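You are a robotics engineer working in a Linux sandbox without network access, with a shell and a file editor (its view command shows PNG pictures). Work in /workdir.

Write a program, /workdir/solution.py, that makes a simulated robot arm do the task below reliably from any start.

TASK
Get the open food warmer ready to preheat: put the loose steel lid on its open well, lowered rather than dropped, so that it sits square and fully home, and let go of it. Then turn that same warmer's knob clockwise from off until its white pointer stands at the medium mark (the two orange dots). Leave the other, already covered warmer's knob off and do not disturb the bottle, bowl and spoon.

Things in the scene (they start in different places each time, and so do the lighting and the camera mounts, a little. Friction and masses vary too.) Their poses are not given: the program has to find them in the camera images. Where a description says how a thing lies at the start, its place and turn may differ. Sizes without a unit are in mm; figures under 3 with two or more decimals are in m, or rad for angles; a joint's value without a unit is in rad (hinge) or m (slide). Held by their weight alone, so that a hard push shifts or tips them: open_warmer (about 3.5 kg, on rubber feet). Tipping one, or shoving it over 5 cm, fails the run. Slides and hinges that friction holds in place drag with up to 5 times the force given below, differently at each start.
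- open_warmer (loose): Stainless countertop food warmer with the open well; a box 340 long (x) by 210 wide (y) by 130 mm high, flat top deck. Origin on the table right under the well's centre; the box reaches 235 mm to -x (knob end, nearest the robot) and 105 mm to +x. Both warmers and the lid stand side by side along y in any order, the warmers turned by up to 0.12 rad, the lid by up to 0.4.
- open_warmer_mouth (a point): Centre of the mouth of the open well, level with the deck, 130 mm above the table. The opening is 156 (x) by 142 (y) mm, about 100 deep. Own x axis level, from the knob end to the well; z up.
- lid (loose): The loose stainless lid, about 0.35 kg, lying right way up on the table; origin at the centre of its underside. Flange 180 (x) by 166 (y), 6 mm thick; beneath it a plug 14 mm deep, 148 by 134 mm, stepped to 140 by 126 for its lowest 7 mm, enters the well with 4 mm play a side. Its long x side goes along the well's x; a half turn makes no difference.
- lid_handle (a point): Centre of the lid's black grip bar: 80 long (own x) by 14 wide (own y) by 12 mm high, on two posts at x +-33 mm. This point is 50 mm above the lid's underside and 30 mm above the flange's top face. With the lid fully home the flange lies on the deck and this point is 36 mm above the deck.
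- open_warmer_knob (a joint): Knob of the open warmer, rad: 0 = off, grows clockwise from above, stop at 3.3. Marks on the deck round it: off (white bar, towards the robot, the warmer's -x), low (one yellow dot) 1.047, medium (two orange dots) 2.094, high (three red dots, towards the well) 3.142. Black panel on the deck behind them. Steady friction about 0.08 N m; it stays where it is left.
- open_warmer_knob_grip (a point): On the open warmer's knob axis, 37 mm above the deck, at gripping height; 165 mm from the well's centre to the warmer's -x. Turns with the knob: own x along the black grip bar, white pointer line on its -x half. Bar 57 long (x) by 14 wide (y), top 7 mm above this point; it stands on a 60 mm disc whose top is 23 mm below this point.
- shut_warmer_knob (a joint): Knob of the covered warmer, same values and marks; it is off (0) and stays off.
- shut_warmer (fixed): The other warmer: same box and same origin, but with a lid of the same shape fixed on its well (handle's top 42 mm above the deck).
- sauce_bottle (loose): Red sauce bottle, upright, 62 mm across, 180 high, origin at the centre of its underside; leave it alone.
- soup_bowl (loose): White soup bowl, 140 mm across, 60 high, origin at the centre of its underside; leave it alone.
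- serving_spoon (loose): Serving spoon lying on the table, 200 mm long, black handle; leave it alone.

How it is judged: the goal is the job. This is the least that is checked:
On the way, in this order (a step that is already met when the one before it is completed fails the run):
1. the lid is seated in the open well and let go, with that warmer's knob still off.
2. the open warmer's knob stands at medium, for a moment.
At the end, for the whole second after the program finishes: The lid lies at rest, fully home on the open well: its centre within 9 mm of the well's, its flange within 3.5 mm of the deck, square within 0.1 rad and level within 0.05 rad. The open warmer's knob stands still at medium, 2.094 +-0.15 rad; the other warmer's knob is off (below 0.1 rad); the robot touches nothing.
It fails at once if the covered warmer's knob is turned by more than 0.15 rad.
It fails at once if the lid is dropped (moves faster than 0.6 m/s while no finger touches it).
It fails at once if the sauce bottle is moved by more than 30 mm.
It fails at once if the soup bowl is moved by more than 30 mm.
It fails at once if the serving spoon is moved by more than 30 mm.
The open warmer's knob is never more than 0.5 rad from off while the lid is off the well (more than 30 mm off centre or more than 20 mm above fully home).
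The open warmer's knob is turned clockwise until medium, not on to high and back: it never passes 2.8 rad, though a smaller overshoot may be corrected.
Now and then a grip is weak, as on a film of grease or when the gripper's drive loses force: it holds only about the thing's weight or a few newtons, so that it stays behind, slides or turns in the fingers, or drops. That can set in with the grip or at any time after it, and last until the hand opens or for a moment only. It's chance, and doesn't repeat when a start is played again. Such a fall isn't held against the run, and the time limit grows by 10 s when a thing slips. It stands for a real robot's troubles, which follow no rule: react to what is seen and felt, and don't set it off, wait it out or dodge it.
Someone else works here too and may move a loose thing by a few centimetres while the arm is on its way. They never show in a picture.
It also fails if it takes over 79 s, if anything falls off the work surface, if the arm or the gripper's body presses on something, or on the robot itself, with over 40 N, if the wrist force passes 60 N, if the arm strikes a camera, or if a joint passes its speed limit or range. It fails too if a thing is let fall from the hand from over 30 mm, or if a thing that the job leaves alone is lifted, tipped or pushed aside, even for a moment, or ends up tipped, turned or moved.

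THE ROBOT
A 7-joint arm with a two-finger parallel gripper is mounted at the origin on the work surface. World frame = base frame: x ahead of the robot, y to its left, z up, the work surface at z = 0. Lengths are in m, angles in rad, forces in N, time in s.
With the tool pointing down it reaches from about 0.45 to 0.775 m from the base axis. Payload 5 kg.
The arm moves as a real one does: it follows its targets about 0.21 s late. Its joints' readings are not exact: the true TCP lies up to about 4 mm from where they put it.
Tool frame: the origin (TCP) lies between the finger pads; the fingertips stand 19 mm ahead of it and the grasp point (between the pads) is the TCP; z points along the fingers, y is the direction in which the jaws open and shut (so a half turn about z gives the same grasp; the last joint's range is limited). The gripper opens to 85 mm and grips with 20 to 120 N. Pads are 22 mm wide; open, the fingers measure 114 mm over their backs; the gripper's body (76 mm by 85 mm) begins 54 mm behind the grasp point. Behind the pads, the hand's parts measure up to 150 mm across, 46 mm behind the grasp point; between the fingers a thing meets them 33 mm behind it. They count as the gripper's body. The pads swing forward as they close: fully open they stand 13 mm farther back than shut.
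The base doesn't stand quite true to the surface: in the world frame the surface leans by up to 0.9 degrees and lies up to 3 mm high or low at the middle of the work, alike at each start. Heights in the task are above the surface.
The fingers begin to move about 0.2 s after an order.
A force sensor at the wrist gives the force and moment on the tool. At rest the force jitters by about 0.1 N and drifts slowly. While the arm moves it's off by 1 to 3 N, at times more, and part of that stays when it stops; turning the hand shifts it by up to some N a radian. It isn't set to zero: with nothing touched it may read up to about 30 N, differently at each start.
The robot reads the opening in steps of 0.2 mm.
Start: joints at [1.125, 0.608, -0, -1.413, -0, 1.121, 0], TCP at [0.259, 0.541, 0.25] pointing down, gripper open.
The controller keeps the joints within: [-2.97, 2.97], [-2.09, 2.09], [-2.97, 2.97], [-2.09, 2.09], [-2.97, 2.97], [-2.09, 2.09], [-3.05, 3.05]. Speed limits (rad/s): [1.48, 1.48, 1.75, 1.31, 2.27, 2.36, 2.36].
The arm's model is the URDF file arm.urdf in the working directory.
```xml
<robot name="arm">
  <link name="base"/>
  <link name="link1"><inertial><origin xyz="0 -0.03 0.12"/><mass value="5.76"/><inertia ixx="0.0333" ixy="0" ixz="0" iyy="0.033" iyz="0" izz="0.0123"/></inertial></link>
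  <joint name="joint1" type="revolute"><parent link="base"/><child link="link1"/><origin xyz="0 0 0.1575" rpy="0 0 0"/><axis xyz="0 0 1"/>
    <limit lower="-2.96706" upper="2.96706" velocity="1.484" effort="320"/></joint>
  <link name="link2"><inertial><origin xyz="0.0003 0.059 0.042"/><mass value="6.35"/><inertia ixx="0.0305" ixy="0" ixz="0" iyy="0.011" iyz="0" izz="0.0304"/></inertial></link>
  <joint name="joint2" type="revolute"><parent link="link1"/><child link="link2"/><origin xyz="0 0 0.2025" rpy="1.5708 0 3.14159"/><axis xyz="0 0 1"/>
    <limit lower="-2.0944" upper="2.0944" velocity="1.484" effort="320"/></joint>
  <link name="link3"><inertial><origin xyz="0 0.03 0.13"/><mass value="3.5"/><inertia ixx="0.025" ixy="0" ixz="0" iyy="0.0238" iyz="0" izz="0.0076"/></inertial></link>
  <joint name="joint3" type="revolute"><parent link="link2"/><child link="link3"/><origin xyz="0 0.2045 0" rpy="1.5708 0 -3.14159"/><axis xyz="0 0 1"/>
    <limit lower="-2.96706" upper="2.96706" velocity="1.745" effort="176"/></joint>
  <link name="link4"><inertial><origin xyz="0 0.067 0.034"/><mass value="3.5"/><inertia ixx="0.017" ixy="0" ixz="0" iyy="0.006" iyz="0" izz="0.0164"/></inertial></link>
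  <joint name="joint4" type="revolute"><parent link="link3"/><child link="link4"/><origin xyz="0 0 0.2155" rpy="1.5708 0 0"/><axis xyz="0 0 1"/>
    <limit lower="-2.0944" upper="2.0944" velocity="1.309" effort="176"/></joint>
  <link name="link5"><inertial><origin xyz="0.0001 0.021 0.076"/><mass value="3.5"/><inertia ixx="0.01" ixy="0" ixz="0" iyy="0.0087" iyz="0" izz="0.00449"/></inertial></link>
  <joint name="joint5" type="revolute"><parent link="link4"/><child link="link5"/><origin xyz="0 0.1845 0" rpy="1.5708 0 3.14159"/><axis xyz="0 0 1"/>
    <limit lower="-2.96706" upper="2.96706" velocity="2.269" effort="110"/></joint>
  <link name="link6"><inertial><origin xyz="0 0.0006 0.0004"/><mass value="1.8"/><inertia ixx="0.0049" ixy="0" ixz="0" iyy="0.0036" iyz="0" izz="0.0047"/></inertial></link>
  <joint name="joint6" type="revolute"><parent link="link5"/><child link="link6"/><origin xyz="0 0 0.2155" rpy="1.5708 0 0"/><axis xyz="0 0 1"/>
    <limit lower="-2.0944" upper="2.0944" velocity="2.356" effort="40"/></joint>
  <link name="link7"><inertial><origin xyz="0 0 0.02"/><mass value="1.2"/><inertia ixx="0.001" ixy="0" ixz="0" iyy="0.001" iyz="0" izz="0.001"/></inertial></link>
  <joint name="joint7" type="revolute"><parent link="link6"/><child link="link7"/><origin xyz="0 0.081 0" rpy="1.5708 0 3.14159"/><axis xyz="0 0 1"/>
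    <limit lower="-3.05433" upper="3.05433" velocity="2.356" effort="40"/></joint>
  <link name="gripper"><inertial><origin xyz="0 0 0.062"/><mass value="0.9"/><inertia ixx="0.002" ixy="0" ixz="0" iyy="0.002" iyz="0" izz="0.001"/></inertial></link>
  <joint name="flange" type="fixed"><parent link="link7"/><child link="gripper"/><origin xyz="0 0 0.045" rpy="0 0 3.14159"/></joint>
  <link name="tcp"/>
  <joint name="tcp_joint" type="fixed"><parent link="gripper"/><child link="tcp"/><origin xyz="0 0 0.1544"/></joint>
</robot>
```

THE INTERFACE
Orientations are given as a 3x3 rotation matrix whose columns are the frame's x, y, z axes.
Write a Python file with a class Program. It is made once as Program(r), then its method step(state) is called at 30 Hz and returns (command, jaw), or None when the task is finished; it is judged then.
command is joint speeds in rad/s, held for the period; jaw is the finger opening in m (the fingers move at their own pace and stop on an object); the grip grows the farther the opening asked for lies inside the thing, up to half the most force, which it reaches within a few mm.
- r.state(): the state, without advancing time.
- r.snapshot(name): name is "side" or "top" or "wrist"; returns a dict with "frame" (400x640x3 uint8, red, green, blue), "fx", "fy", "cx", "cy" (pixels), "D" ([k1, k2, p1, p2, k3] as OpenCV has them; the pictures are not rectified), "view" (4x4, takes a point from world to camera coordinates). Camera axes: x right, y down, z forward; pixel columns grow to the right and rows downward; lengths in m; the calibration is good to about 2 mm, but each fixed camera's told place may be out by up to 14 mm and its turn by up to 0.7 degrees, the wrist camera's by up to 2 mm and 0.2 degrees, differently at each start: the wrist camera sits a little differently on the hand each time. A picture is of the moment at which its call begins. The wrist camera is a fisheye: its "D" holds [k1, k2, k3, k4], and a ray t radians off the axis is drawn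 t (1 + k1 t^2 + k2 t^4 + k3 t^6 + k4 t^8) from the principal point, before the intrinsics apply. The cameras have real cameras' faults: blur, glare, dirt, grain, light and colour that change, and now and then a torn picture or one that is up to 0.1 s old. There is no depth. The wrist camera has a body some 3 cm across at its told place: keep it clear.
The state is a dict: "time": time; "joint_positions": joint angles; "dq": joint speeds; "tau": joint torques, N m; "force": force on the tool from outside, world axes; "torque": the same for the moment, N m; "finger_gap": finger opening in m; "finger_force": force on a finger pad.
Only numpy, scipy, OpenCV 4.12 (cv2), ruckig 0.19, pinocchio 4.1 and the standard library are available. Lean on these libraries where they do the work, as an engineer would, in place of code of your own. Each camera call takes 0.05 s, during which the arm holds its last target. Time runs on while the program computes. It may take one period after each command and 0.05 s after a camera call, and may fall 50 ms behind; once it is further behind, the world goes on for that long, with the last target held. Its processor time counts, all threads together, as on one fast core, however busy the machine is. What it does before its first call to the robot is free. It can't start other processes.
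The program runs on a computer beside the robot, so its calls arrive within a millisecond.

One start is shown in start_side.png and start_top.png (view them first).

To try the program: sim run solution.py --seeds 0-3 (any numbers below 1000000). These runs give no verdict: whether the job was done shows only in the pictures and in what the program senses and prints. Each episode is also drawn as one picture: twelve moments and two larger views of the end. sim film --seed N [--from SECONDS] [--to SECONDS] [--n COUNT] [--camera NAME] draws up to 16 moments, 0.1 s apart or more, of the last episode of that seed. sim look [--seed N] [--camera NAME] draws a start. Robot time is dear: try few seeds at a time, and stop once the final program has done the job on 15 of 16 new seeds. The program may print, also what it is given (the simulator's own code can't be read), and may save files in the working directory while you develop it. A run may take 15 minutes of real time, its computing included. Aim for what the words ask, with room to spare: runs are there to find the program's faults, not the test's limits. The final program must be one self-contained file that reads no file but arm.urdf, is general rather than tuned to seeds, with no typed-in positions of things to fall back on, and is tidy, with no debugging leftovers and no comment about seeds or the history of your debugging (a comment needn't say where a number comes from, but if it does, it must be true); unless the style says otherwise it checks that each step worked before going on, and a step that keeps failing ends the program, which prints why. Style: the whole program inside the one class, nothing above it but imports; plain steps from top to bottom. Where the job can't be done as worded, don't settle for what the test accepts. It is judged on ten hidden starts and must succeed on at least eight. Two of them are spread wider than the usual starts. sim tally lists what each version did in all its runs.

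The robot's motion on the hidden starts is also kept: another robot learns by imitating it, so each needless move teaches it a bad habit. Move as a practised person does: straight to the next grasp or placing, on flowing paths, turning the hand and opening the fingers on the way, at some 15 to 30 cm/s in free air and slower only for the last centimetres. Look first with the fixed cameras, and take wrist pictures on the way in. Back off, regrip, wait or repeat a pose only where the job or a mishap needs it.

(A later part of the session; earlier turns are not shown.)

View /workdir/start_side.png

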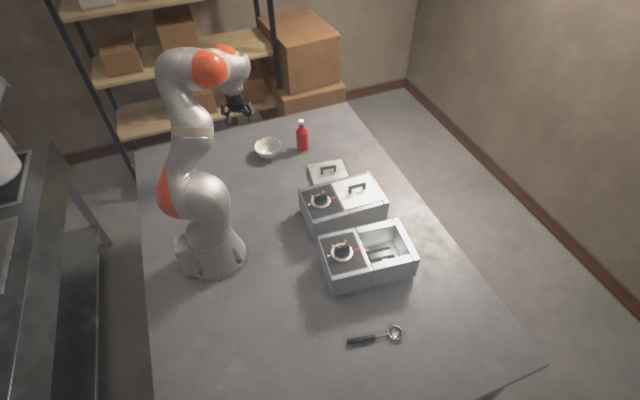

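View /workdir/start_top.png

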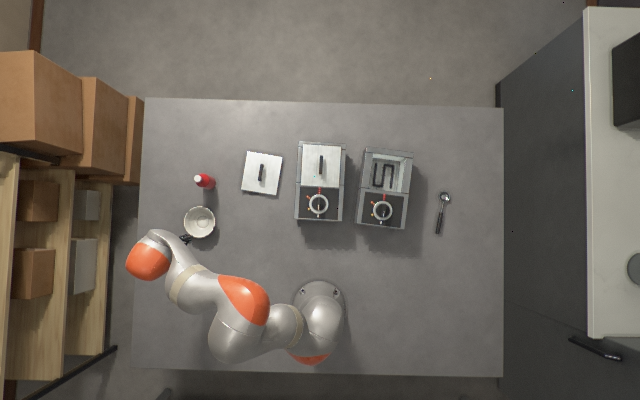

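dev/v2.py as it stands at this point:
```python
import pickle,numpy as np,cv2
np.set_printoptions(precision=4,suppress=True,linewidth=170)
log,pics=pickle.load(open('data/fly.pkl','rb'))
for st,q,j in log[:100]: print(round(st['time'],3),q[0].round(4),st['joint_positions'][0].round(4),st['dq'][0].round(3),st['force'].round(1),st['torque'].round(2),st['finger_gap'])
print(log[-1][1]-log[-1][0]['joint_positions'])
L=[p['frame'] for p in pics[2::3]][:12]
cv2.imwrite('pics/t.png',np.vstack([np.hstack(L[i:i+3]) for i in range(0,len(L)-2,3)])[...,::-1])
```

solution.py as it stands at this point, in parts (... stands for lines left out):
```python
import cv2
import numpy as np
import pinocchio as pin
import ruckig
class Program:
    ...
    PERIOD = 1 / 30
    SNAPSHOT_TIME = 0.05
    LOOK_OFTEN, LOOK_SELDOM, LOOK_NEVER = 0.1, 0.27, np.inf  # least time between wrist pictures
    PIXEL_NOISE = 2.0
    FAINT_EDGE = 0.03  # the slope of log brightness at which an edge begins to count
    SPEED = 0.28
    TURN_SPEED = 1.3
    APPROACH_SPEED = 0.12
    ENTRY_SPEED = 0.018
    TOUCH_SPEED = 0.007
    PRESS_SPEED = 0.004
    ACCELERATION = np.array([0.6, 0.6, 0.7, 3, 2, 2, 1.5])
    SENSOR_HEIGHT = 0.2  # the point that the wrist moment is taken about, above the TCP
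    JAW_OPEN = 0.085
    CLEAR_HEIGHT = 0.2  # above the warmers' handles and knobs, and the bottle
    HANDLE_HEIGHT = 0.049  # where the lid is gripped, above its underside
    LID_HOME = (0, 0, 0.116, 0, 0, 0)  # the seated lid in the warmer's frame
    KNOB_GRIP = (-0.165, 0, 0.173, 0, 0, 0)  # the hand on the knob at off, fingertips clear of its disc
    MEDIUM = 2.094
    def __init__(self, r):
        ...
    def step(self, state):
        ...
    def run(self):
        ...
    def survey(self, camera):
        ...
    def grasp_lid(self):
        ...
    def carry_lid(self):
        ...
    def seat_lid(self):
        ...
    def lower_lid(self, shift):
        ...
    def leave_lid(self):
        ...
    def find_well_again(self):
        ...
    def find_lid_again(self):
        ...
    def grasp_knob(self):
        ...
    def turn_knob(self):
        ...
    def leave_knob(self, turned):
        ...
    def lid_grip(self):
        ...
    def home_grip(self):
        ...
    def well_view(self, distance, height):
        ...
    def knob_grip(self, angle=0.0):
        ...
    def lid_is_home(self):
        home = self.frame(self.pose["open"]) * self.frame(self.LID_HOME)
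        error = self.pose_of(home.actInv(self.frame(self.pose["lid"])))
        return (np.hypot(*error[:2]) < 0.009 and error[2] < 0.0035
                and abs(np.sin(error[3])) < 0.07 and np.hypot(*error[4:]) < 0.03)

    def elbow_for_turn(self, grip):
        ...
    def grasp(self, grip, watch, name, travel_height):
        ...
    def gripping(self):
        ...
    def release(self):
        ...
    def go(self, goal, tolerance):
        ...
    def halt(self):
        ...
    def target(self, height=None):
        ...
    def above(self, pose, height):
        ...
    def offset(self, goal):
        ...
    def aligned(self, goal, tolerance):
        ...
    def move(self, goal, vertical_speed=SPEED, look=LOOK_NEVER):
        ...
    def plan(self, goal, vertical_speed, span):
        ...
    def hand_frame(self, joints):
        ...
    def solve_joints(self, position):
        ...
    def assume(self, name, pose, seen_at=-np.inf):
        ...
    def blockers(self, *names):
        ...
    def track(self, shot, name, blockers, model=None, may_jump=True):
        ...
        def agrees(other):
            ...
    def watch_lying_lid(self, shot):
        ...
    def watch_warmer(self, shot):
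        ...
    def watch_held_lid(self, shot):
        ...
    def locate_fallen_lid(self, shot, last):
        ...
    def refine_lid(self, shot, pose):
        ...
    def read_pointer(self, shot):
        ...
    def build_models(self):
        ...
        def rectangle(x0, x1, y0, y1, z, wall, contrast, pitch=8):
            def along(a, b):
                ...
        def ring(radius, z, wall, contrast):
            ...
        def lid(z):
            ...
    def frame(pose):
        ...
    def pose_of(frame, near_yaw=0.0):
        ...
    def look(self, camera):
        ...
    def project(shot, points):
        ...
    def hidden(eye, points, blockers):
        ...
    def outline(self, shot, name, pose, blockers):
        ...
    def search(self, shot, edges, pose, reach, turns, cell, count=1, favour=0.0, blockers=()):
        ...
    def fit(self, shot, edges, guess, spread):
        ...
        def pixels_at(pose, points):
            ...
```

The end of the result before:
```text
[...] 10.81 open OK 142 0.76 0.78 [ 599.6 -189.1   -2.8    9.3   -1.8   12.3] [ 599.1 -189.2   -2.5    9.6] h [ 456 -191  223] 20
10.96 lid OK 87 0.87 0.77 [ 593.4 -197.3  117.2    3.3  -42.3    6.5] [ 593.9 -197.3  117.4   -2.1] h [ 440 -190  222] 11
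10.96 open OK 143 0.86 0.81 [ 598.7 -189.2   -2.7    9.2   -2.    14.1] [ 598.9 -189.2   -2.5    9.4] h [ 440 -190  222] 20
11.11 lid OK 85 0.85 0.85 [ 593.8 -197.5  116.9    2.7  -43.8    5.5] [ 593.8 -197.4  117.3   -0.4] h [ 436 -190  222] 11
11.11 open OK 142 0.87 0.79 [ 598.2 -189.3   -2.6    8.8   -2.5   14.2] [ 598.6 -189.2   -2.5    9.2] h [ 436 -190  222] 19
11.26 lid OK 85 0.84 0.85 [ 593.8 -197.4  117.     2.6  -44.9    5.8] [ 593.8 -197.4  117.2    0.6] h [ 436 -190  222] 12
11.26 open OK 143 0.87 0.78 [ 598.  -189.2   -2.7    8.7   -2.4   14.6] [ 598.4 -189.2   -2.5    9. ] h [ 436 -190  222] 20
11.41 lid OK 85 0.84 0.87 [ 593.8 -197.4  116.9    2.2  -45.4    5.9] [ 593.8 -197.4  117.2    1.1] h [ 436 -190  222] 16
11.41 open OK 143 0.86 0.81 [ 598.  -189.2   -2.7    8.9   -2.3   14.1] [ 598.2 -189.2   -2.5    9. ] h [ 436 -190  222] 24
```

```bash
cd /workdir; sed -i 's/error\[2\] < 0.0035/error[2] < 0.003/; s/np.hypot(\*error\[4:\]) < 0.03)/np.hypot(*error[4:]) < 0.023)/' solution.py; md5sum solution.py; sim run solution.py --seeds 300-315 | grep -v -e printed: -e drawn
```

```text
8e0b536eff72053a2ed341303753cab7  solution.py
seed 300: ran (18.6 s, 0.13 s of it while the program computed)
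  peaks (forces smoothed over 0.04 s; joint_speed as a share of its limit): {'wrist_N': 15.03, 'joint_speed': 0.55}; upsets: ['lid was moved 15 mm at 3.9 s']
    Done: the lid is home and the knob stands at 2.11 rad.
seed 301: ran (17.33 s, 0.13 s of it while the program computed)
  peaks (forces smoothed over 0.04 s; joint_speed as a share of its limit): {'wrist_N': 13.34, 'joint_speed': 0.55}; upsets: ['lid was moved 23 mm at 1.6 s']
    Done: the lid is home and the knob stands at 2.09 rad.
seed 302: ran (18.32 s, 0.12 s of it while the program computed)
  peaks (forces smoothed over 0.04 s; joint_speed as a share of its limit): {'wrist_N': 11.73, 'joint_speed': 0.58}; upsets: ['lid was moved 35 mm at 3.0 s']
    Done: the lid is home and the knob stands at 2.06 rad.
seed 303: ran (17.62 s, 0.12 s of it while the program computed)
  peaks (forces smoothed over 0.04 s; joint_speed as a share of its limit): {'wrist_N': 14.87, 'joint_speed': 0.67}
    Done: the lid is home and the knob stands at 2.07 rad.
seed 304: ran (16.81 s, 0.11 s of it while the program computed)
  peaks (forces smoothed over 0.04 s; joint_speed as a share of its limit): {'wrist_N': 15.99, 'joint_speed': 0.57}
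    Done: the lid is home and the knob stands at 2.08 rad.
seed 305: ran (16.61 s, 0.12 s of it while the program computed)
  peaks (forces smoothed over 0.04 s; joint_speed as a share of its limit): {'wrist_N': 13.42, 'joint_speed': 0.58}; upsets: ['lid was moved 32 mm at 1.2 s']
    Done: the lid is home and the knob stands at 2.04 rad.
seed 306: ran (19.13 s, 0.13 s of it while the program computed)
  peaks (forces smoothed over 0.04 s; joint_speed as a share of its limit): {'wrist_N': 16.97, 'joint_speed': 0.55}; upsets: ['lid was moved 31 mm at 3.3 s']
    Done: the lid is home and the knob stands at 2.09 rad.
seed 307: ran (17.26 s, 0.16 s of it while the program computed)
  peaks (forces smoothed over 0.04 s; joint_speed as a share of its limit): {'wrist_N': 16.92, 'joint_speed': 0.56}
    Done: the lid is home and the knob stands at 2.09 rad.
seed 308: ran (17.9 s, 0.12 s of it while the program computed)
  peaks (forces smoothed over 0.04 s; joint_speed as a share of its limit): {'wrist_N': 24.16, 'joint_speed': 0.55}; upsets: ['lid was moved 21 mm at 2.8 s']
    Done: the lid is home and the knob stands at 2.08 rad.
seed 309: ran (16.53 s, 0.13 s of it while the program computed)
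  peaks (forces smoothed over 0.04 s; joint_speed as a share of its limit): {'wrist_N': 18.46, 'joint_speed': 0.58}
    Done: the lid is home and the knob stands at 2.04 rad.
seed 310: ran (17.31 s, 0.12 s of it while the program computed)
  peaks (forces smoothed over 0.04 s; joint_speed as a share of its limit): {'wrist_N': 23.61, 'joint_speed': 0.55}
    Done: the lid is home and the knob stands at 2.06 rad.
seed 311: ran (16.48 s, 0.13 s of it while the program computed)
  peaks (forces smoothed over 0.04 s; joint_speed as a share of its limit): {'wrist_N': 20.79, 'joint_speed': 0.55}
    Done: the lid is home and the knob stands at 2.08 rad.
seed 312: ran (16.78 s, 0.1 s of it while the program computed)
  peaks (forces smoothed over 0.04 s; joint_speed as a share of its limit): {'wrist_N': 12.9, 'joint_speed': 0.55}; upsets: ['lid was moved 31 mm at 2.3 s']
    Done: the lid is home and the knob stands at 2.10 rad.
seed 313: ran (18.92 s, 0.13 s of it while the program computed)
  peaks (forces smoothed over 0.04 s; joint_speed as a share of its limit): {'wrist_N': 19.81, 'joint_speed': 0.55}; upsets: ['lid was moved 16 mm at 3.2 s']
    Done: the lid is home and the knob stands at 2.04 rad.
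seed 314: ran (18.17 s, 0.11 s of it while the program computed)
  peaks (forces smoothed over 0.04 s; joint_speed as a share of its limit): {'wrist_N': 13.98, 'joint_speed': 0.55}; upsets: ['lid was moved 18 mm at 2.6 s']
    Done: the lid is home and the knob stands at 2.09 rad.
seed 315: ran (17.22 s, 0.12 s of it while the program computed)
  peaks (forces smoothed over 0.04 s; joint_speed as a share of its limit): {'wrist_N': 13.83, 'joint_speed': 0.58}
    Done: the lid is home and the knob stands at 2.10 rad.
16 run
```

```bash
cd /workdir; python3 - <<'E'
import cv2,glob,numpy as np
O=[]
for s in range(300,316):
    im=cv2.imread(glob.glob(f'pics/film_*_{s}.png')[0])
    o=np.hstack([cv2.resize(im[835:975,235:375],(240,240),interpolation=cv2.INTER_CUBIC),cv2.resize(im[800:980,725:1070],(460,240),interpolation=cv2.INTER_CUBIC)]); cv2.putText(o,str(s),(245,20),0,.6,(0,255,255),2); O.append(o)
O+=[O[0]*0]*2
cv2.imwrite('pics/t.png',np.vstack([np.hstack(O[i:i+3]) for i in range(0,18,3)]))
E
sim tally | tail -30; sed -n '325,600p' solution.py; md5sum solution.py; rm -rf data/*.pkl __pycache__
```

View /workdir/pics/t.png

```text
versions 1-3: 14 runs
version 4, dev/logged.py: 4 runs, on seeds 2-5; peak wrist force 70 N, highest fall 0 mm, largest shift of a thing to be left alone 0 mm
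version 5, dev/logged.py: 4 runs, on seeds 0,2-3,11; peak wrist force 20 N, highest fall 0 mm, largest shift of a thing to be left alone 0 mm
version 6, dev/logged.py: 4 runs, on seeds 6-8,10; peak wrist force 28 N, highest fall 55 mm, largest shift of a thing to be left alone 0 mm
version 7, dev/logged.py: 4 runs, on seeds 9,12-14; peak wrist force 25 N, highest fall 0 mm, largest shift of a thing to be left alone 0 mm
version 8, dev/logged.py: 2 runs, on seeds 0,15; peak wrist force 46 N, highest fall 0 mm, largest shift of a thing to be left alone 0 mm
version 9, solution.py: 8 runs, on seeds 100-107; peak wrist force 21 N, highest fall 0 mm, largest shift of a thing to be left alone 0 mm
version 10, dev/logged.py: 1 runs, on seeds 103; peak wrist force 16 N, highest fall 0 mm, largest shift of a thing to be left alone 0 mm
version 11, dev/logged.py: 1 runs, on seeds 103; peak wrist force 8 N, highest fall 0 mm, largest shift of a thing to be left alone 0 mm
version 12, solution.py: 8 runs, on seeds 200-207; peak wrist force 20 N, highest fall 0 mm, largest shift of a thing to be left alone 0 mm
version 13, dev/logged.py: 1 runs, on seeds 207; peak wrist force 11 N, highest fall 0 mm, largest shift of a thing to be left alone 0 mm
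version 14, dev/logged.py: 1 runs, on seeds 207; peak wrist force 6 N, highest fall 0 mm, largest shift of a thing to be left alone 0 mm
version 15, solution.py as it stands: 16 runs, on seeds 300-315; peak wrist force 24 N, highest fall 0 mm, largest shift of a thing to be left alone 0 mm
        """The elbow's swing that leaves the last joint room for the whole turn."""
        last_joint = np.arctan2(grip[1], grip[0]) - grip[3] + self.MEDIUM
        return -1.75 * max(0.0, last_joint - 2.92)

    # ------------------------------------------------------------------ moving

    def grasp(self, grip, watch, name, travel_height):
        """Comes down on grip() while watch() follows the named thing in the pictures, and closes."""
        start, self.free_force = self.state["time"], np.array(self.state["force"])
        while True:
            goal = grip()
            distance, height = self.offset(goal)
            if height < 0.014 and self.aligned(goal, 0.004):
                break
            if self.state["time"] > start + 8:
                return "it was not seen and reached"
            if np.linalg.norm(self.state["force"] - self.free_force) > 12:
                yield from self.halt()
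                return "the hand met something on the way"
            self.free_force += 0.1 * (self.state["force"] - self.free_force)

            rival = self.rival[name]
            in_doubt = rival is not None and np.linalg.norm((rival - self.pose[name])[:2]) > 0.012
            in_view = self.state["time"] - self.seen_at[name] < 0.7 or height < 0.025
            lead = self.frame(goal).actInv(self.target()[:3])
            ready = (np.hypot(*lead[:2]) < 0.012 and np.linalg.norm((self.target() - goal)[3:]) < 0.15
                     and self.state["finger_gap"] > 0.06)
            speed = self.APPROACH_SPEED if 0 < lead[2] < 0.1 else self.SPEED
            if distance > 0.12:
                goal = self.above(goal, 0.05)
                goal[2] = max(goal[2], travel_height)
            elif distance > 0.06 or self.seen_at[name] < 0:
                goal = self.above(goal, max(0.05, travel_height - 0.08 - goal[2]))
            elif in_doubt or not in_view or not ready:
                goal = self.above(goal, 0.04)
            look = self.LOOK_OFTEN if distance < 0.12 else self.LOOK_SELDOM
            shot = yield from self.move(goal, speed, look)
            if shot:
                watch(shot)

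        self.jaw = 0.0
        start = self.state["time"]
        while not (self.gripping() and self.state["finger_force"] > 30):
            if self.state["time"] > start + 1.2:
                return None if self.gripping() else "the fingers did not close on the bar"
            yield from self.move(goal, self.APPROACH_SPEED)
        return None

    def gripping(self):
        """Whether the fingers are shut on something as thick as the 14 mm bar of the lid or the knob."""
        return self.jaw == 0 and 0.009 < self.state["finger_gap"] < 0.019

    def release(self):
        self.jaw = self.JAW_OPEN
        goal, start = self.target(), self.state["time"]
        while self.state["finger_gap"] < 0.022 and self.state["time"] < start + 1:
            yield from self.move(goal)

    def go(self, goal, tolerance):
        """Moves until both the target and the hand are at a pose."""
        start = self.state["time"]
        while self.state["time"] < start + 3:
            yield from self.move(goal)
            if all(np.linalg.norm(at - goal[:3]) < tolerance for at in (self.hand.translation, self.target()[:3])):
                return

    def halt(self):
        """Stops short, by drawing the target back to where the lagging arm is."""
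        self.path[0] = np.r_[self.pose_of(self.hand, self.path[0, 3]), self.state["joint_positions"][2]]
        self.path[1:] = 0
        yield from self.move(self.target())

    def target(self, height=None):
        """The pose that the arm is following, or the pose straight over it at a height."""
        pose = self.path[0, :6].copy()
        return pose if height is None else np.r_[pose[:2], height, pose[3:]]

    def above(self, pose, height):
        """A pose moved along its own z."""
        return np.r_[self.frame(pose).act(np.array([0.0, 0.0, height])), pose[3:]]

    def offset(self, goal):
        """The hand's distance from a pose's z axis, and its height along that axis."""
        x, y, z = self.frame(goal).actInv(self.hand.translation)
        return np.hypot(x, y), z

    def aligned(self, goal, tolerance):
        turn = self.pose_of(self.hand, goal[3])[3:] - goal[3:]
        return self.offset(goal)[0] < tolerance and np.linalg.norm(turn) * 0.1 < tolerance

    def move(self, goal, vertical_speed=SPEED, look=LOOK_NEVER):
        """Moves towards a pose for one period; returns a wrist picture when one is due."""
        due = self.state["time"] - self.looked_at > look
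        # The target stands still during a camera call; the periods before and after make up for it.
        span = self.PERIOD + self.time_owed + due * self.SNAPSHOT_TIME / 2
        self.time_owed = due * self.SNAPSHOT_TIME / 2
        most = 0.85 * self.arm.velocityLimit * self.PERIOD
        change = self.solve_joints(self.plan(goal, vertical_speed, span)[0]) - self.joints
        self.path = self.plan(goal, vertical_speed, span / max(1.0, np.max(np.abs(change) / most)))
        change = self.solve_joints(self.path[0]) - self.joints
        change /= max(1.0, np.max(np.abs(change) / most))
        self.joints += change
        yield change / self.PERIOD, self.jaw
        if not due:
            return None
        self.looked_at = self.state["time"]
        return self.look("wrist")

    def plan(self, goal, vertical_speed, span):
        """The path's state after a span of time on a jerk-limited way to a pose."""
        way = goal[:2] - self.path[0, :2]
        level_speed = self.SPEED * (np.abs(way).max() + 1e-6) / (np.linalg.norm(way) + 1e-6)
        speeds = np.array([level_speed, level_speed, vertical_speed, self.TURN_SPEED, 0.6, 0.6, 0.7])
        path = self.path.copy()
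        for axes in ([0, 1], [2], [3, 4, 5], [6]):
            motion, trajectory = ruckig.InputParameter(len(axes)), ruckig.Trajectory(len(axes))
            motion.current_position, motion.current_velocity, motion.current_acceleration = path[:, axes].round(9)
            motion.target_position = np.r_[goal, self.elbow][axes].round(9)
            motion.max_velocity = speeds[axes]
            motion.max_acceleration = self.ACCELERATION[axes]
            motion.max_jerk = 10 * self.ACCELERATION[axes]
            try:
                ruckig.Ruckig(len(axes)).calculate(motion, trajectory)
            except ruckig.RuckigError:  # no common duration was found
                motion.synchronization = ruckig.Synchronization.No
                ruckig.Ruckig(len(axes)).calculate(motion, trajectory)
            path[:, axes] = trajectory.at_time(span)
        return path

    def hand_frame(self, joints):
        pin.framesForwardKinematics(self.arm, self.arm_data, joints)
        return self.arm_data.oMf[self.tcp] * pin.SE3(np.diag([1.0, -1.0, -1.0]), np.zeros(3))

    def solve_joints(self, position):
        """Joint angles for a point of the path; its seventh axis sets the third joint."""
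        wanted, joints, free = self.frame(position), self.joints.copy(), [0, 1, 3, 4, 5, 6]
        joints[2] = position[6]
        for _ in range(3):
            hand = self.hand_frame(joints)
            error = np.r_[wanted.translation - hand.translation, pin.log3(wanted.rotation @ hand.rotation.T)]
            jacobian = pin.computeFrameJacobian(self.arm, self.arm_data, joints, self.tcp,
                                                pin.LOCAL_WORLD_ALIGNED)[:, free]
            joints[free] += np.linalg.solve(jacobian.T @ jacobian + 1e-4 * np.eye(6), jacobian.T @ error)
            joints = np.clip(joints, self.arm.lowerPositionLimit + 0.02, self.arm.upperPositionLimit - 0.02)
        return joints

    # ------------------------------------------------------------------ following things

    def assume(self, name, pose, seen_at=-np.inf):
        """Starts following a thing from a rough pose."""
        self.pose[name] = np.array(pose)
        self.covariance[name] = np.diag(np.square([0.005, 0.005, 0.003, 0.03, 0.008, 0.008]))
        self.rival[name], self.seen_at[name], self.seen_from[name] = None, seen_at, self.hand.translation.copy()

    def blockers(self, *names):
        """The boxes of the gripper and of the named things, which may hide edges."""
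        half = self.state["finger_gap"] / 2
        gripper = np.array([[(-0.011, half, -0.019), (0.011, half + 0.02, 0.04)],
                            [(-0.011, -half - 0.02, -0.019), (0.011, -half, 0.04)],
                            [(-0.014, half, 0.024), (0.014, 0.075, 0.09)],
                            [(-0.014, -0.075, 0.024), (0.014, -half, 0.09)],
                            [(-0.04, -0.075, 0.06), (0.016, 0.075, 0.11)]])
        return [(self.hand, gripper, 0.002)] + [(self.frame(self.pose[n]), self.solids[n], 0.003) for n in names]

    def track(self, shot, name, blockers, model=None, may_jump=True):
        """Updates a thing's pose from a wrist picture; a glimpse of a few edges can only refine it.

        A jump counts only once two pictures in a row agree on it: one alone may be old or torn.
        """
        pose, model = self.pose[name], model or name
        edges = self.outline(shot, model, pose, blockers)
        glimpse = len(edges) < 52
        if len(edges) < 20 or (glimpse and self.seen_at[name] < 0):
            return
        aside = np.linalg.norm(shot["eye"][:2] - pose[:2])
        if aside > 1.9 * (shot["eye"][2] - pose[2] - np.median(edges[:, 2])):  # too flat a view
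            return
        reach = 0.07 if may_jump and not glimpse else 0.008
        favour = 0.05 + 8 / len(edges) if self.seen_at[name] >= 0 else 0.03
        score, guess = self.search(shot, edges, pose, (reach, reach), np.linspace(-0.28, 0.28, 9), 0.004,
                                   favour=favour, blockers=blockers)[0]
        if np.linalg.norm(guess[:3] - pose[:3]) < 0.007 and abs(guess[3] - pose[3]) < 0.01:
            guess = pose
        edges = self.outline(shot, model, guess, blockers)
        if score < 0.4 or len(edges) < 20:
            return
        spread = [0.006, 0.006, 0.004, 0.05, 0.01, 0.01]
        if model == "open":  # bare steel shows its distance poorly, but it stands on the table the lid lay on
            guess, spread[2] = np.r_[guess[:2], self.table_height, guess[3:]], 0.0006
        found, covariance, share = self.fit(shot, edges, guess, spread)
        if share < 0.5:
            return

        def agrees(other):
            return np.linalg.norm(found[:2] - other[:2]) < 0.005 + 0.015 * aside and abs(found[3] - other[3]) < 0.05

        rival, self.rival[name] = self.rival[name], None
        if agrees(pose):
            # Slanted views count for less, and so does what was seen from elsewhere.
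            covariance += np.diag(np.square(aside * np.array([0.008, 0.008, 0.005, 0.03, 0.03, 0.03])))
            travel = 0.02 + np.linalg.norm(self.hand.translation - self.seen_from[name])
            drift = travel * np.array([0.025, 0.025, 0.01, 0.1, 0.04, 0.04])
            prior = self.covariance[name] + np.diag(np.square(drift))
            gain = prior @ np.linalg.inv(prior + covariance)
            self.pose[name], self.covariance[name] = pose + gain @ (found - pose), prior - gain @ prior
        elif rival is not None and agrees(rival):
            self.assume(name, found, self.seen_at[name])
        else:
            self.rival[name] = found
            return
        self.seen_from[name] = self.hand.translation.copy()
        if not glimpse or (len(edges) >= 35 and score > 0.6):
            self.seen_at[name] = self.state["time"]

    def watch_lying_lid(self, shot):
        """Updates the poses of the lying lid and of the open warmer."""
        surveyed = self.pose["lid"] if self.seen_at["lid"] < 0 else None
        self.track(shot, "lid", self.blockers("open", "shut"))
        if surveyed is not None and self.seen_at["lid"] >= 0:
            for name in ("open", "shut"):  # the fixed camera errs alike for all three
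                if self.seen_at[name] < 0:
                    self.pose[name][:2] += (self.pose["lid"] - surveyed)[:2]
        if self.hand.translation[2] > 0.16:
            self.track(shot, "open", self.blockers("shut", "lid"))

    def watch_warmer(self, shot):
        """Updates the open warmer's pose once the lid hides its well."""
        self.track(shot, "open", self.blockers(), "body")

    def watch_held_lid(self, shot):
        """Updates the open warmer's pose, and the lid's in the hand, where it may slide and swing."""
        from_hand = dict(shot, view=shot["view"] @ self.hand.homogeneous, eye=self.hand.actInv(shot["eye"]))
        held = self.pose["held"]
        edges = self.outline(from_hand, "lid", held, [(pin.SE3.Identity(), *self.blockers()[0][1:])])
        found, _, share = self.fit(from_hand, edges, held, [0.004, 0.001, 0.004, 0.005, 1e-4, 0.04])
        if abs(found[5]) < 0.03:  # a swing this small cannot be told from none
            found, _, share = self.fit(from_hand, edges, np.r_[found[:5], 0], [0.004, 0.001, 0.004, 0.005, 1e-4, 1e-4])
        if share > 0.5:
            self.pose["held"] = held + 0.6 * (found - held)
        self.pose["lid"] = self.pose_of(self.hand * self.frame(self.pose["held"]))
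        if self.hand.translation[2] > 0.16:
            self.track(shot, "open", self.blockers("shut", "lid"))

    def locate_fallen_lid(self, shot, last):
        """Looks near its last pose for the lid: flat on the table first, then at other heights and leans."""
        self.track(shot, "shut", self.blockers("open"))
        shut = self.pose["shut"] if self.rival["shut"] is None else self.rival["shut"]
        fixed_handle = self.project(shot, self.above(shut, self.LID_HOME[2] + self.HANDLE_HEIGHT)[:3])
        leans = [(0, 0)] + [(size * np.cos(way), size * np.sin(way))
                            for size in (0.3, 0.6, 0.9) for way in np.arange(8) * np.pi / 4]
        flat = [np.r_[last[:2], 0, last[3], 0, 0]]
        tilted = [np.r_[last[:2], z, last[3], lean] for z in np.arange(0, 0.19, 0.03) for lean in leans]
        for planes, needed in ((flat, 0.75), (tilted, 0.6)):
            guesses = [self.search(shot, self.edges["lid"][::2], plane, (0.15, 0.15), np.arange(-12, 12) * np.pi / 24,
                                   0.006, blockers=self.blockers())[0] for plane in planes]
            guesses.sort(key=lambda guess: -guess[0])
            matches = [self.refine_lid(shot, pose) for _, pose in guesses[:20]]
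            for score, pose in sorted(matches, key=lambda match: -match[0]):
                handle = self.project(shot, self.above(pose, self.HANDLE_HEIGHT)[:3])
                if score > needed and np.linalg.norm(handle - fixed_handle) > 25:
                    self.assume("lid", pose, self.state["time"])
                    return True
        return False

    def refine_lid(self, shot, pose):
        """Fits a rough pose of the lid freely; returns its score and the pose."""
        for _ in range(3):
            edges = self.outline(shot, "lid", pose, self.blockers())
            if len(edges) < 60:
                return 0.0, pose
            pose, _, share = self.fit(shot, edges, pose, [0.02, 0.02, 0.02, 0.2, 0.2, 0.2])
        return (share + self.search(shot, edges, pose, (0, 0), np.zeros(1), 0.003)[0][0]) / 2, pose

    def read_pointer(self, shot):
        """The knob's angle as its white pointer shows it: a list of one, or empty if unclear."""
        off, edges = self.knob_grip(), self.edges["knob"]
8e0b536eff72053a2ed341303753cab7  solution.py
```

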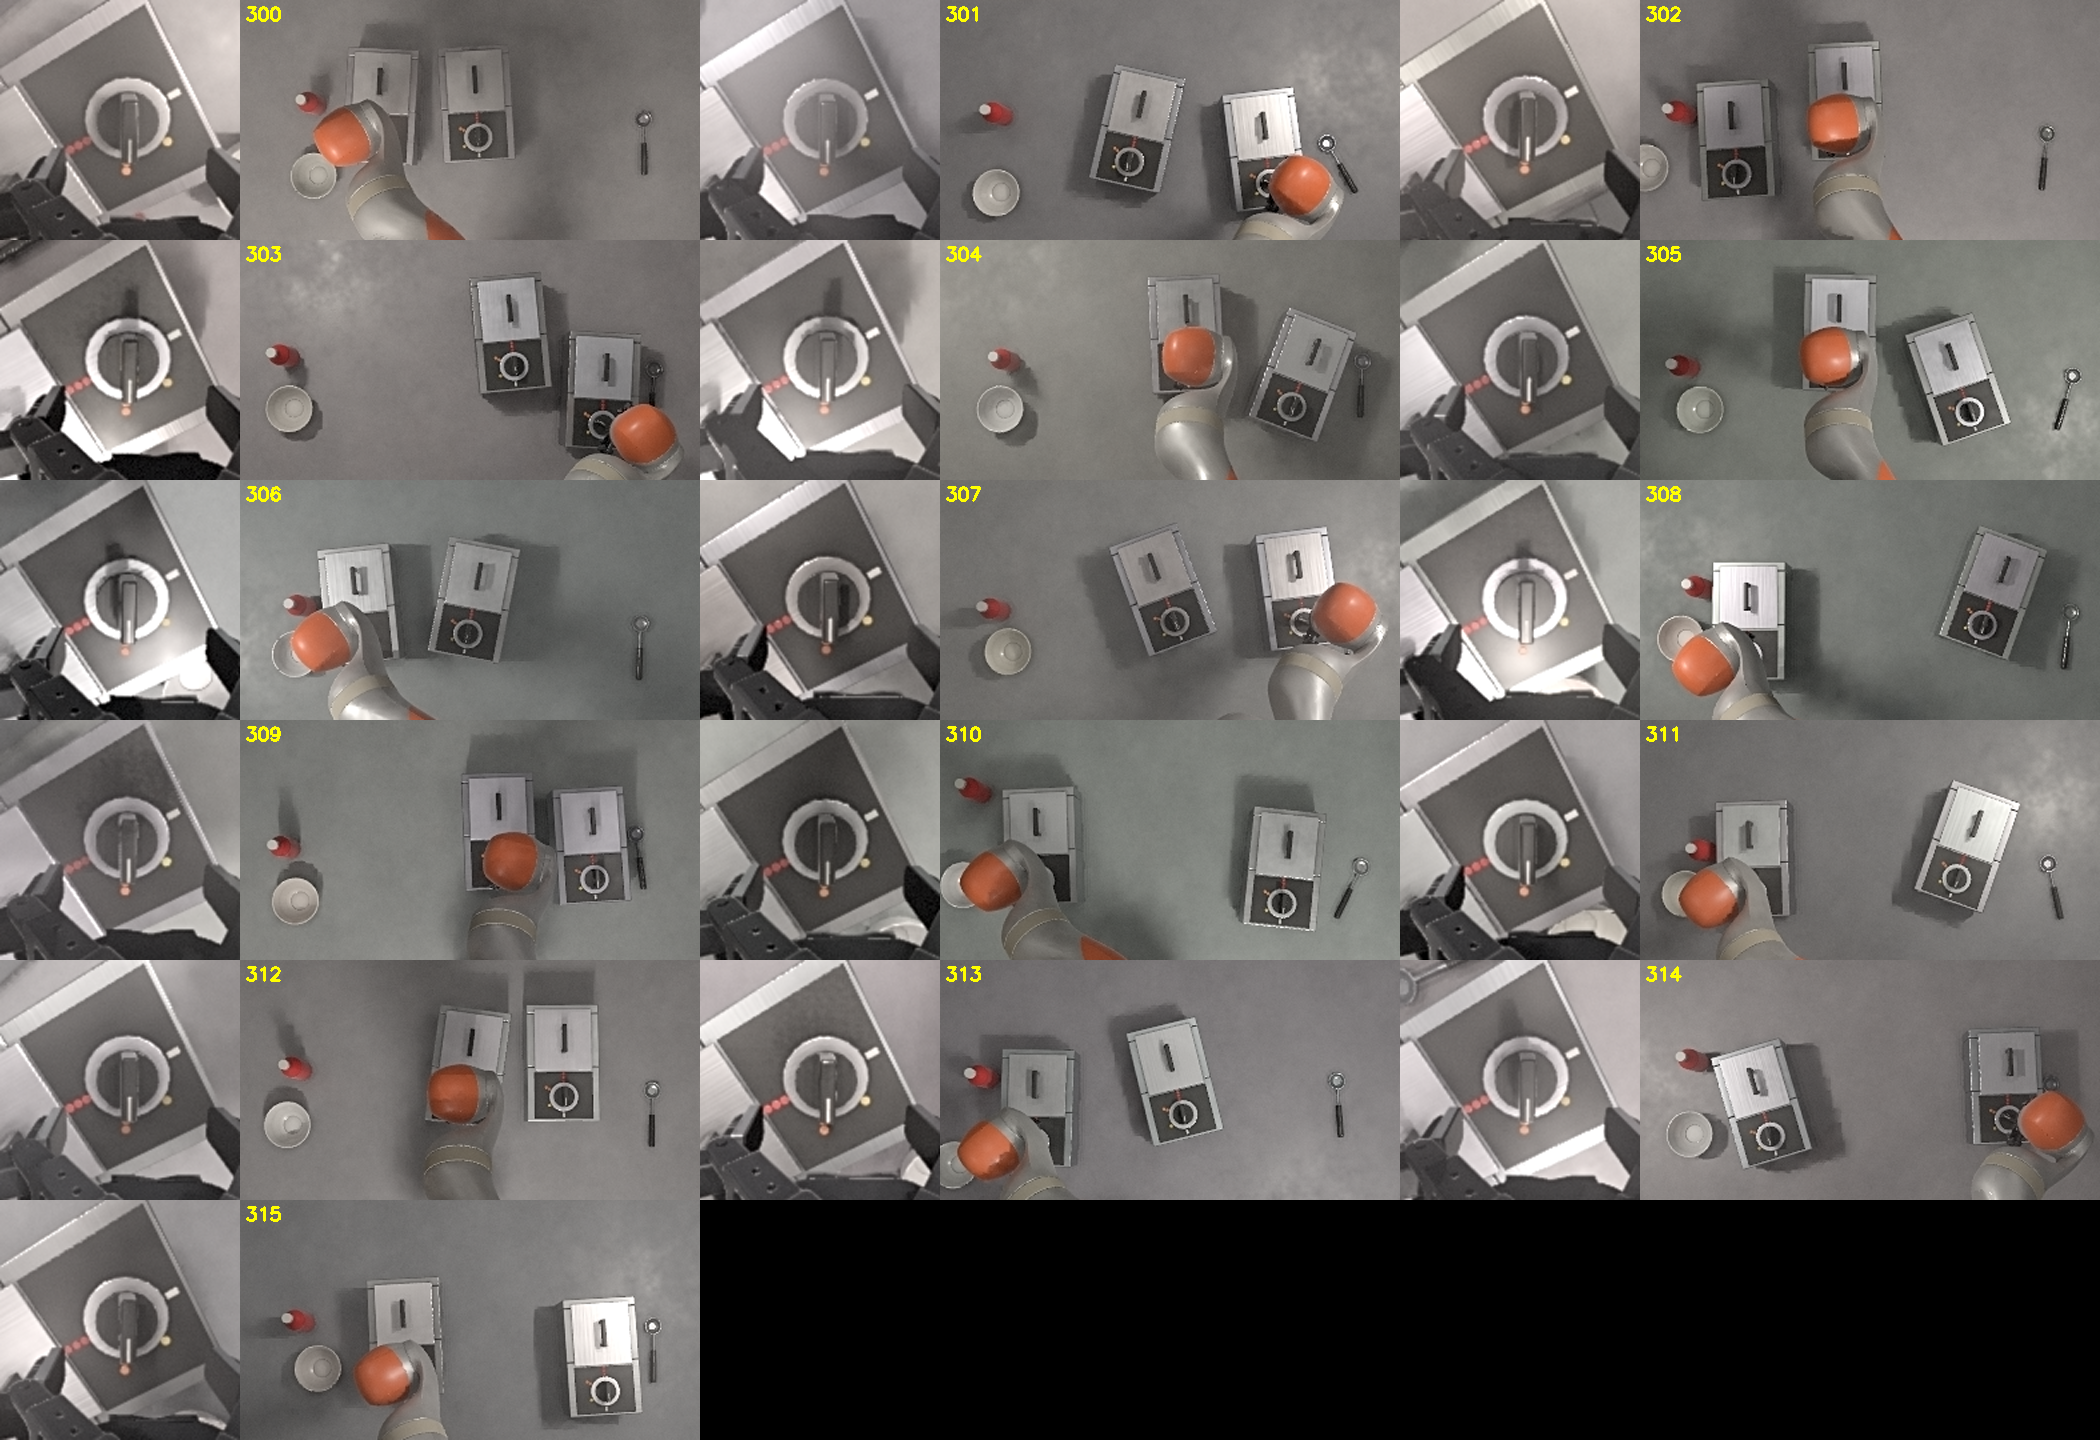

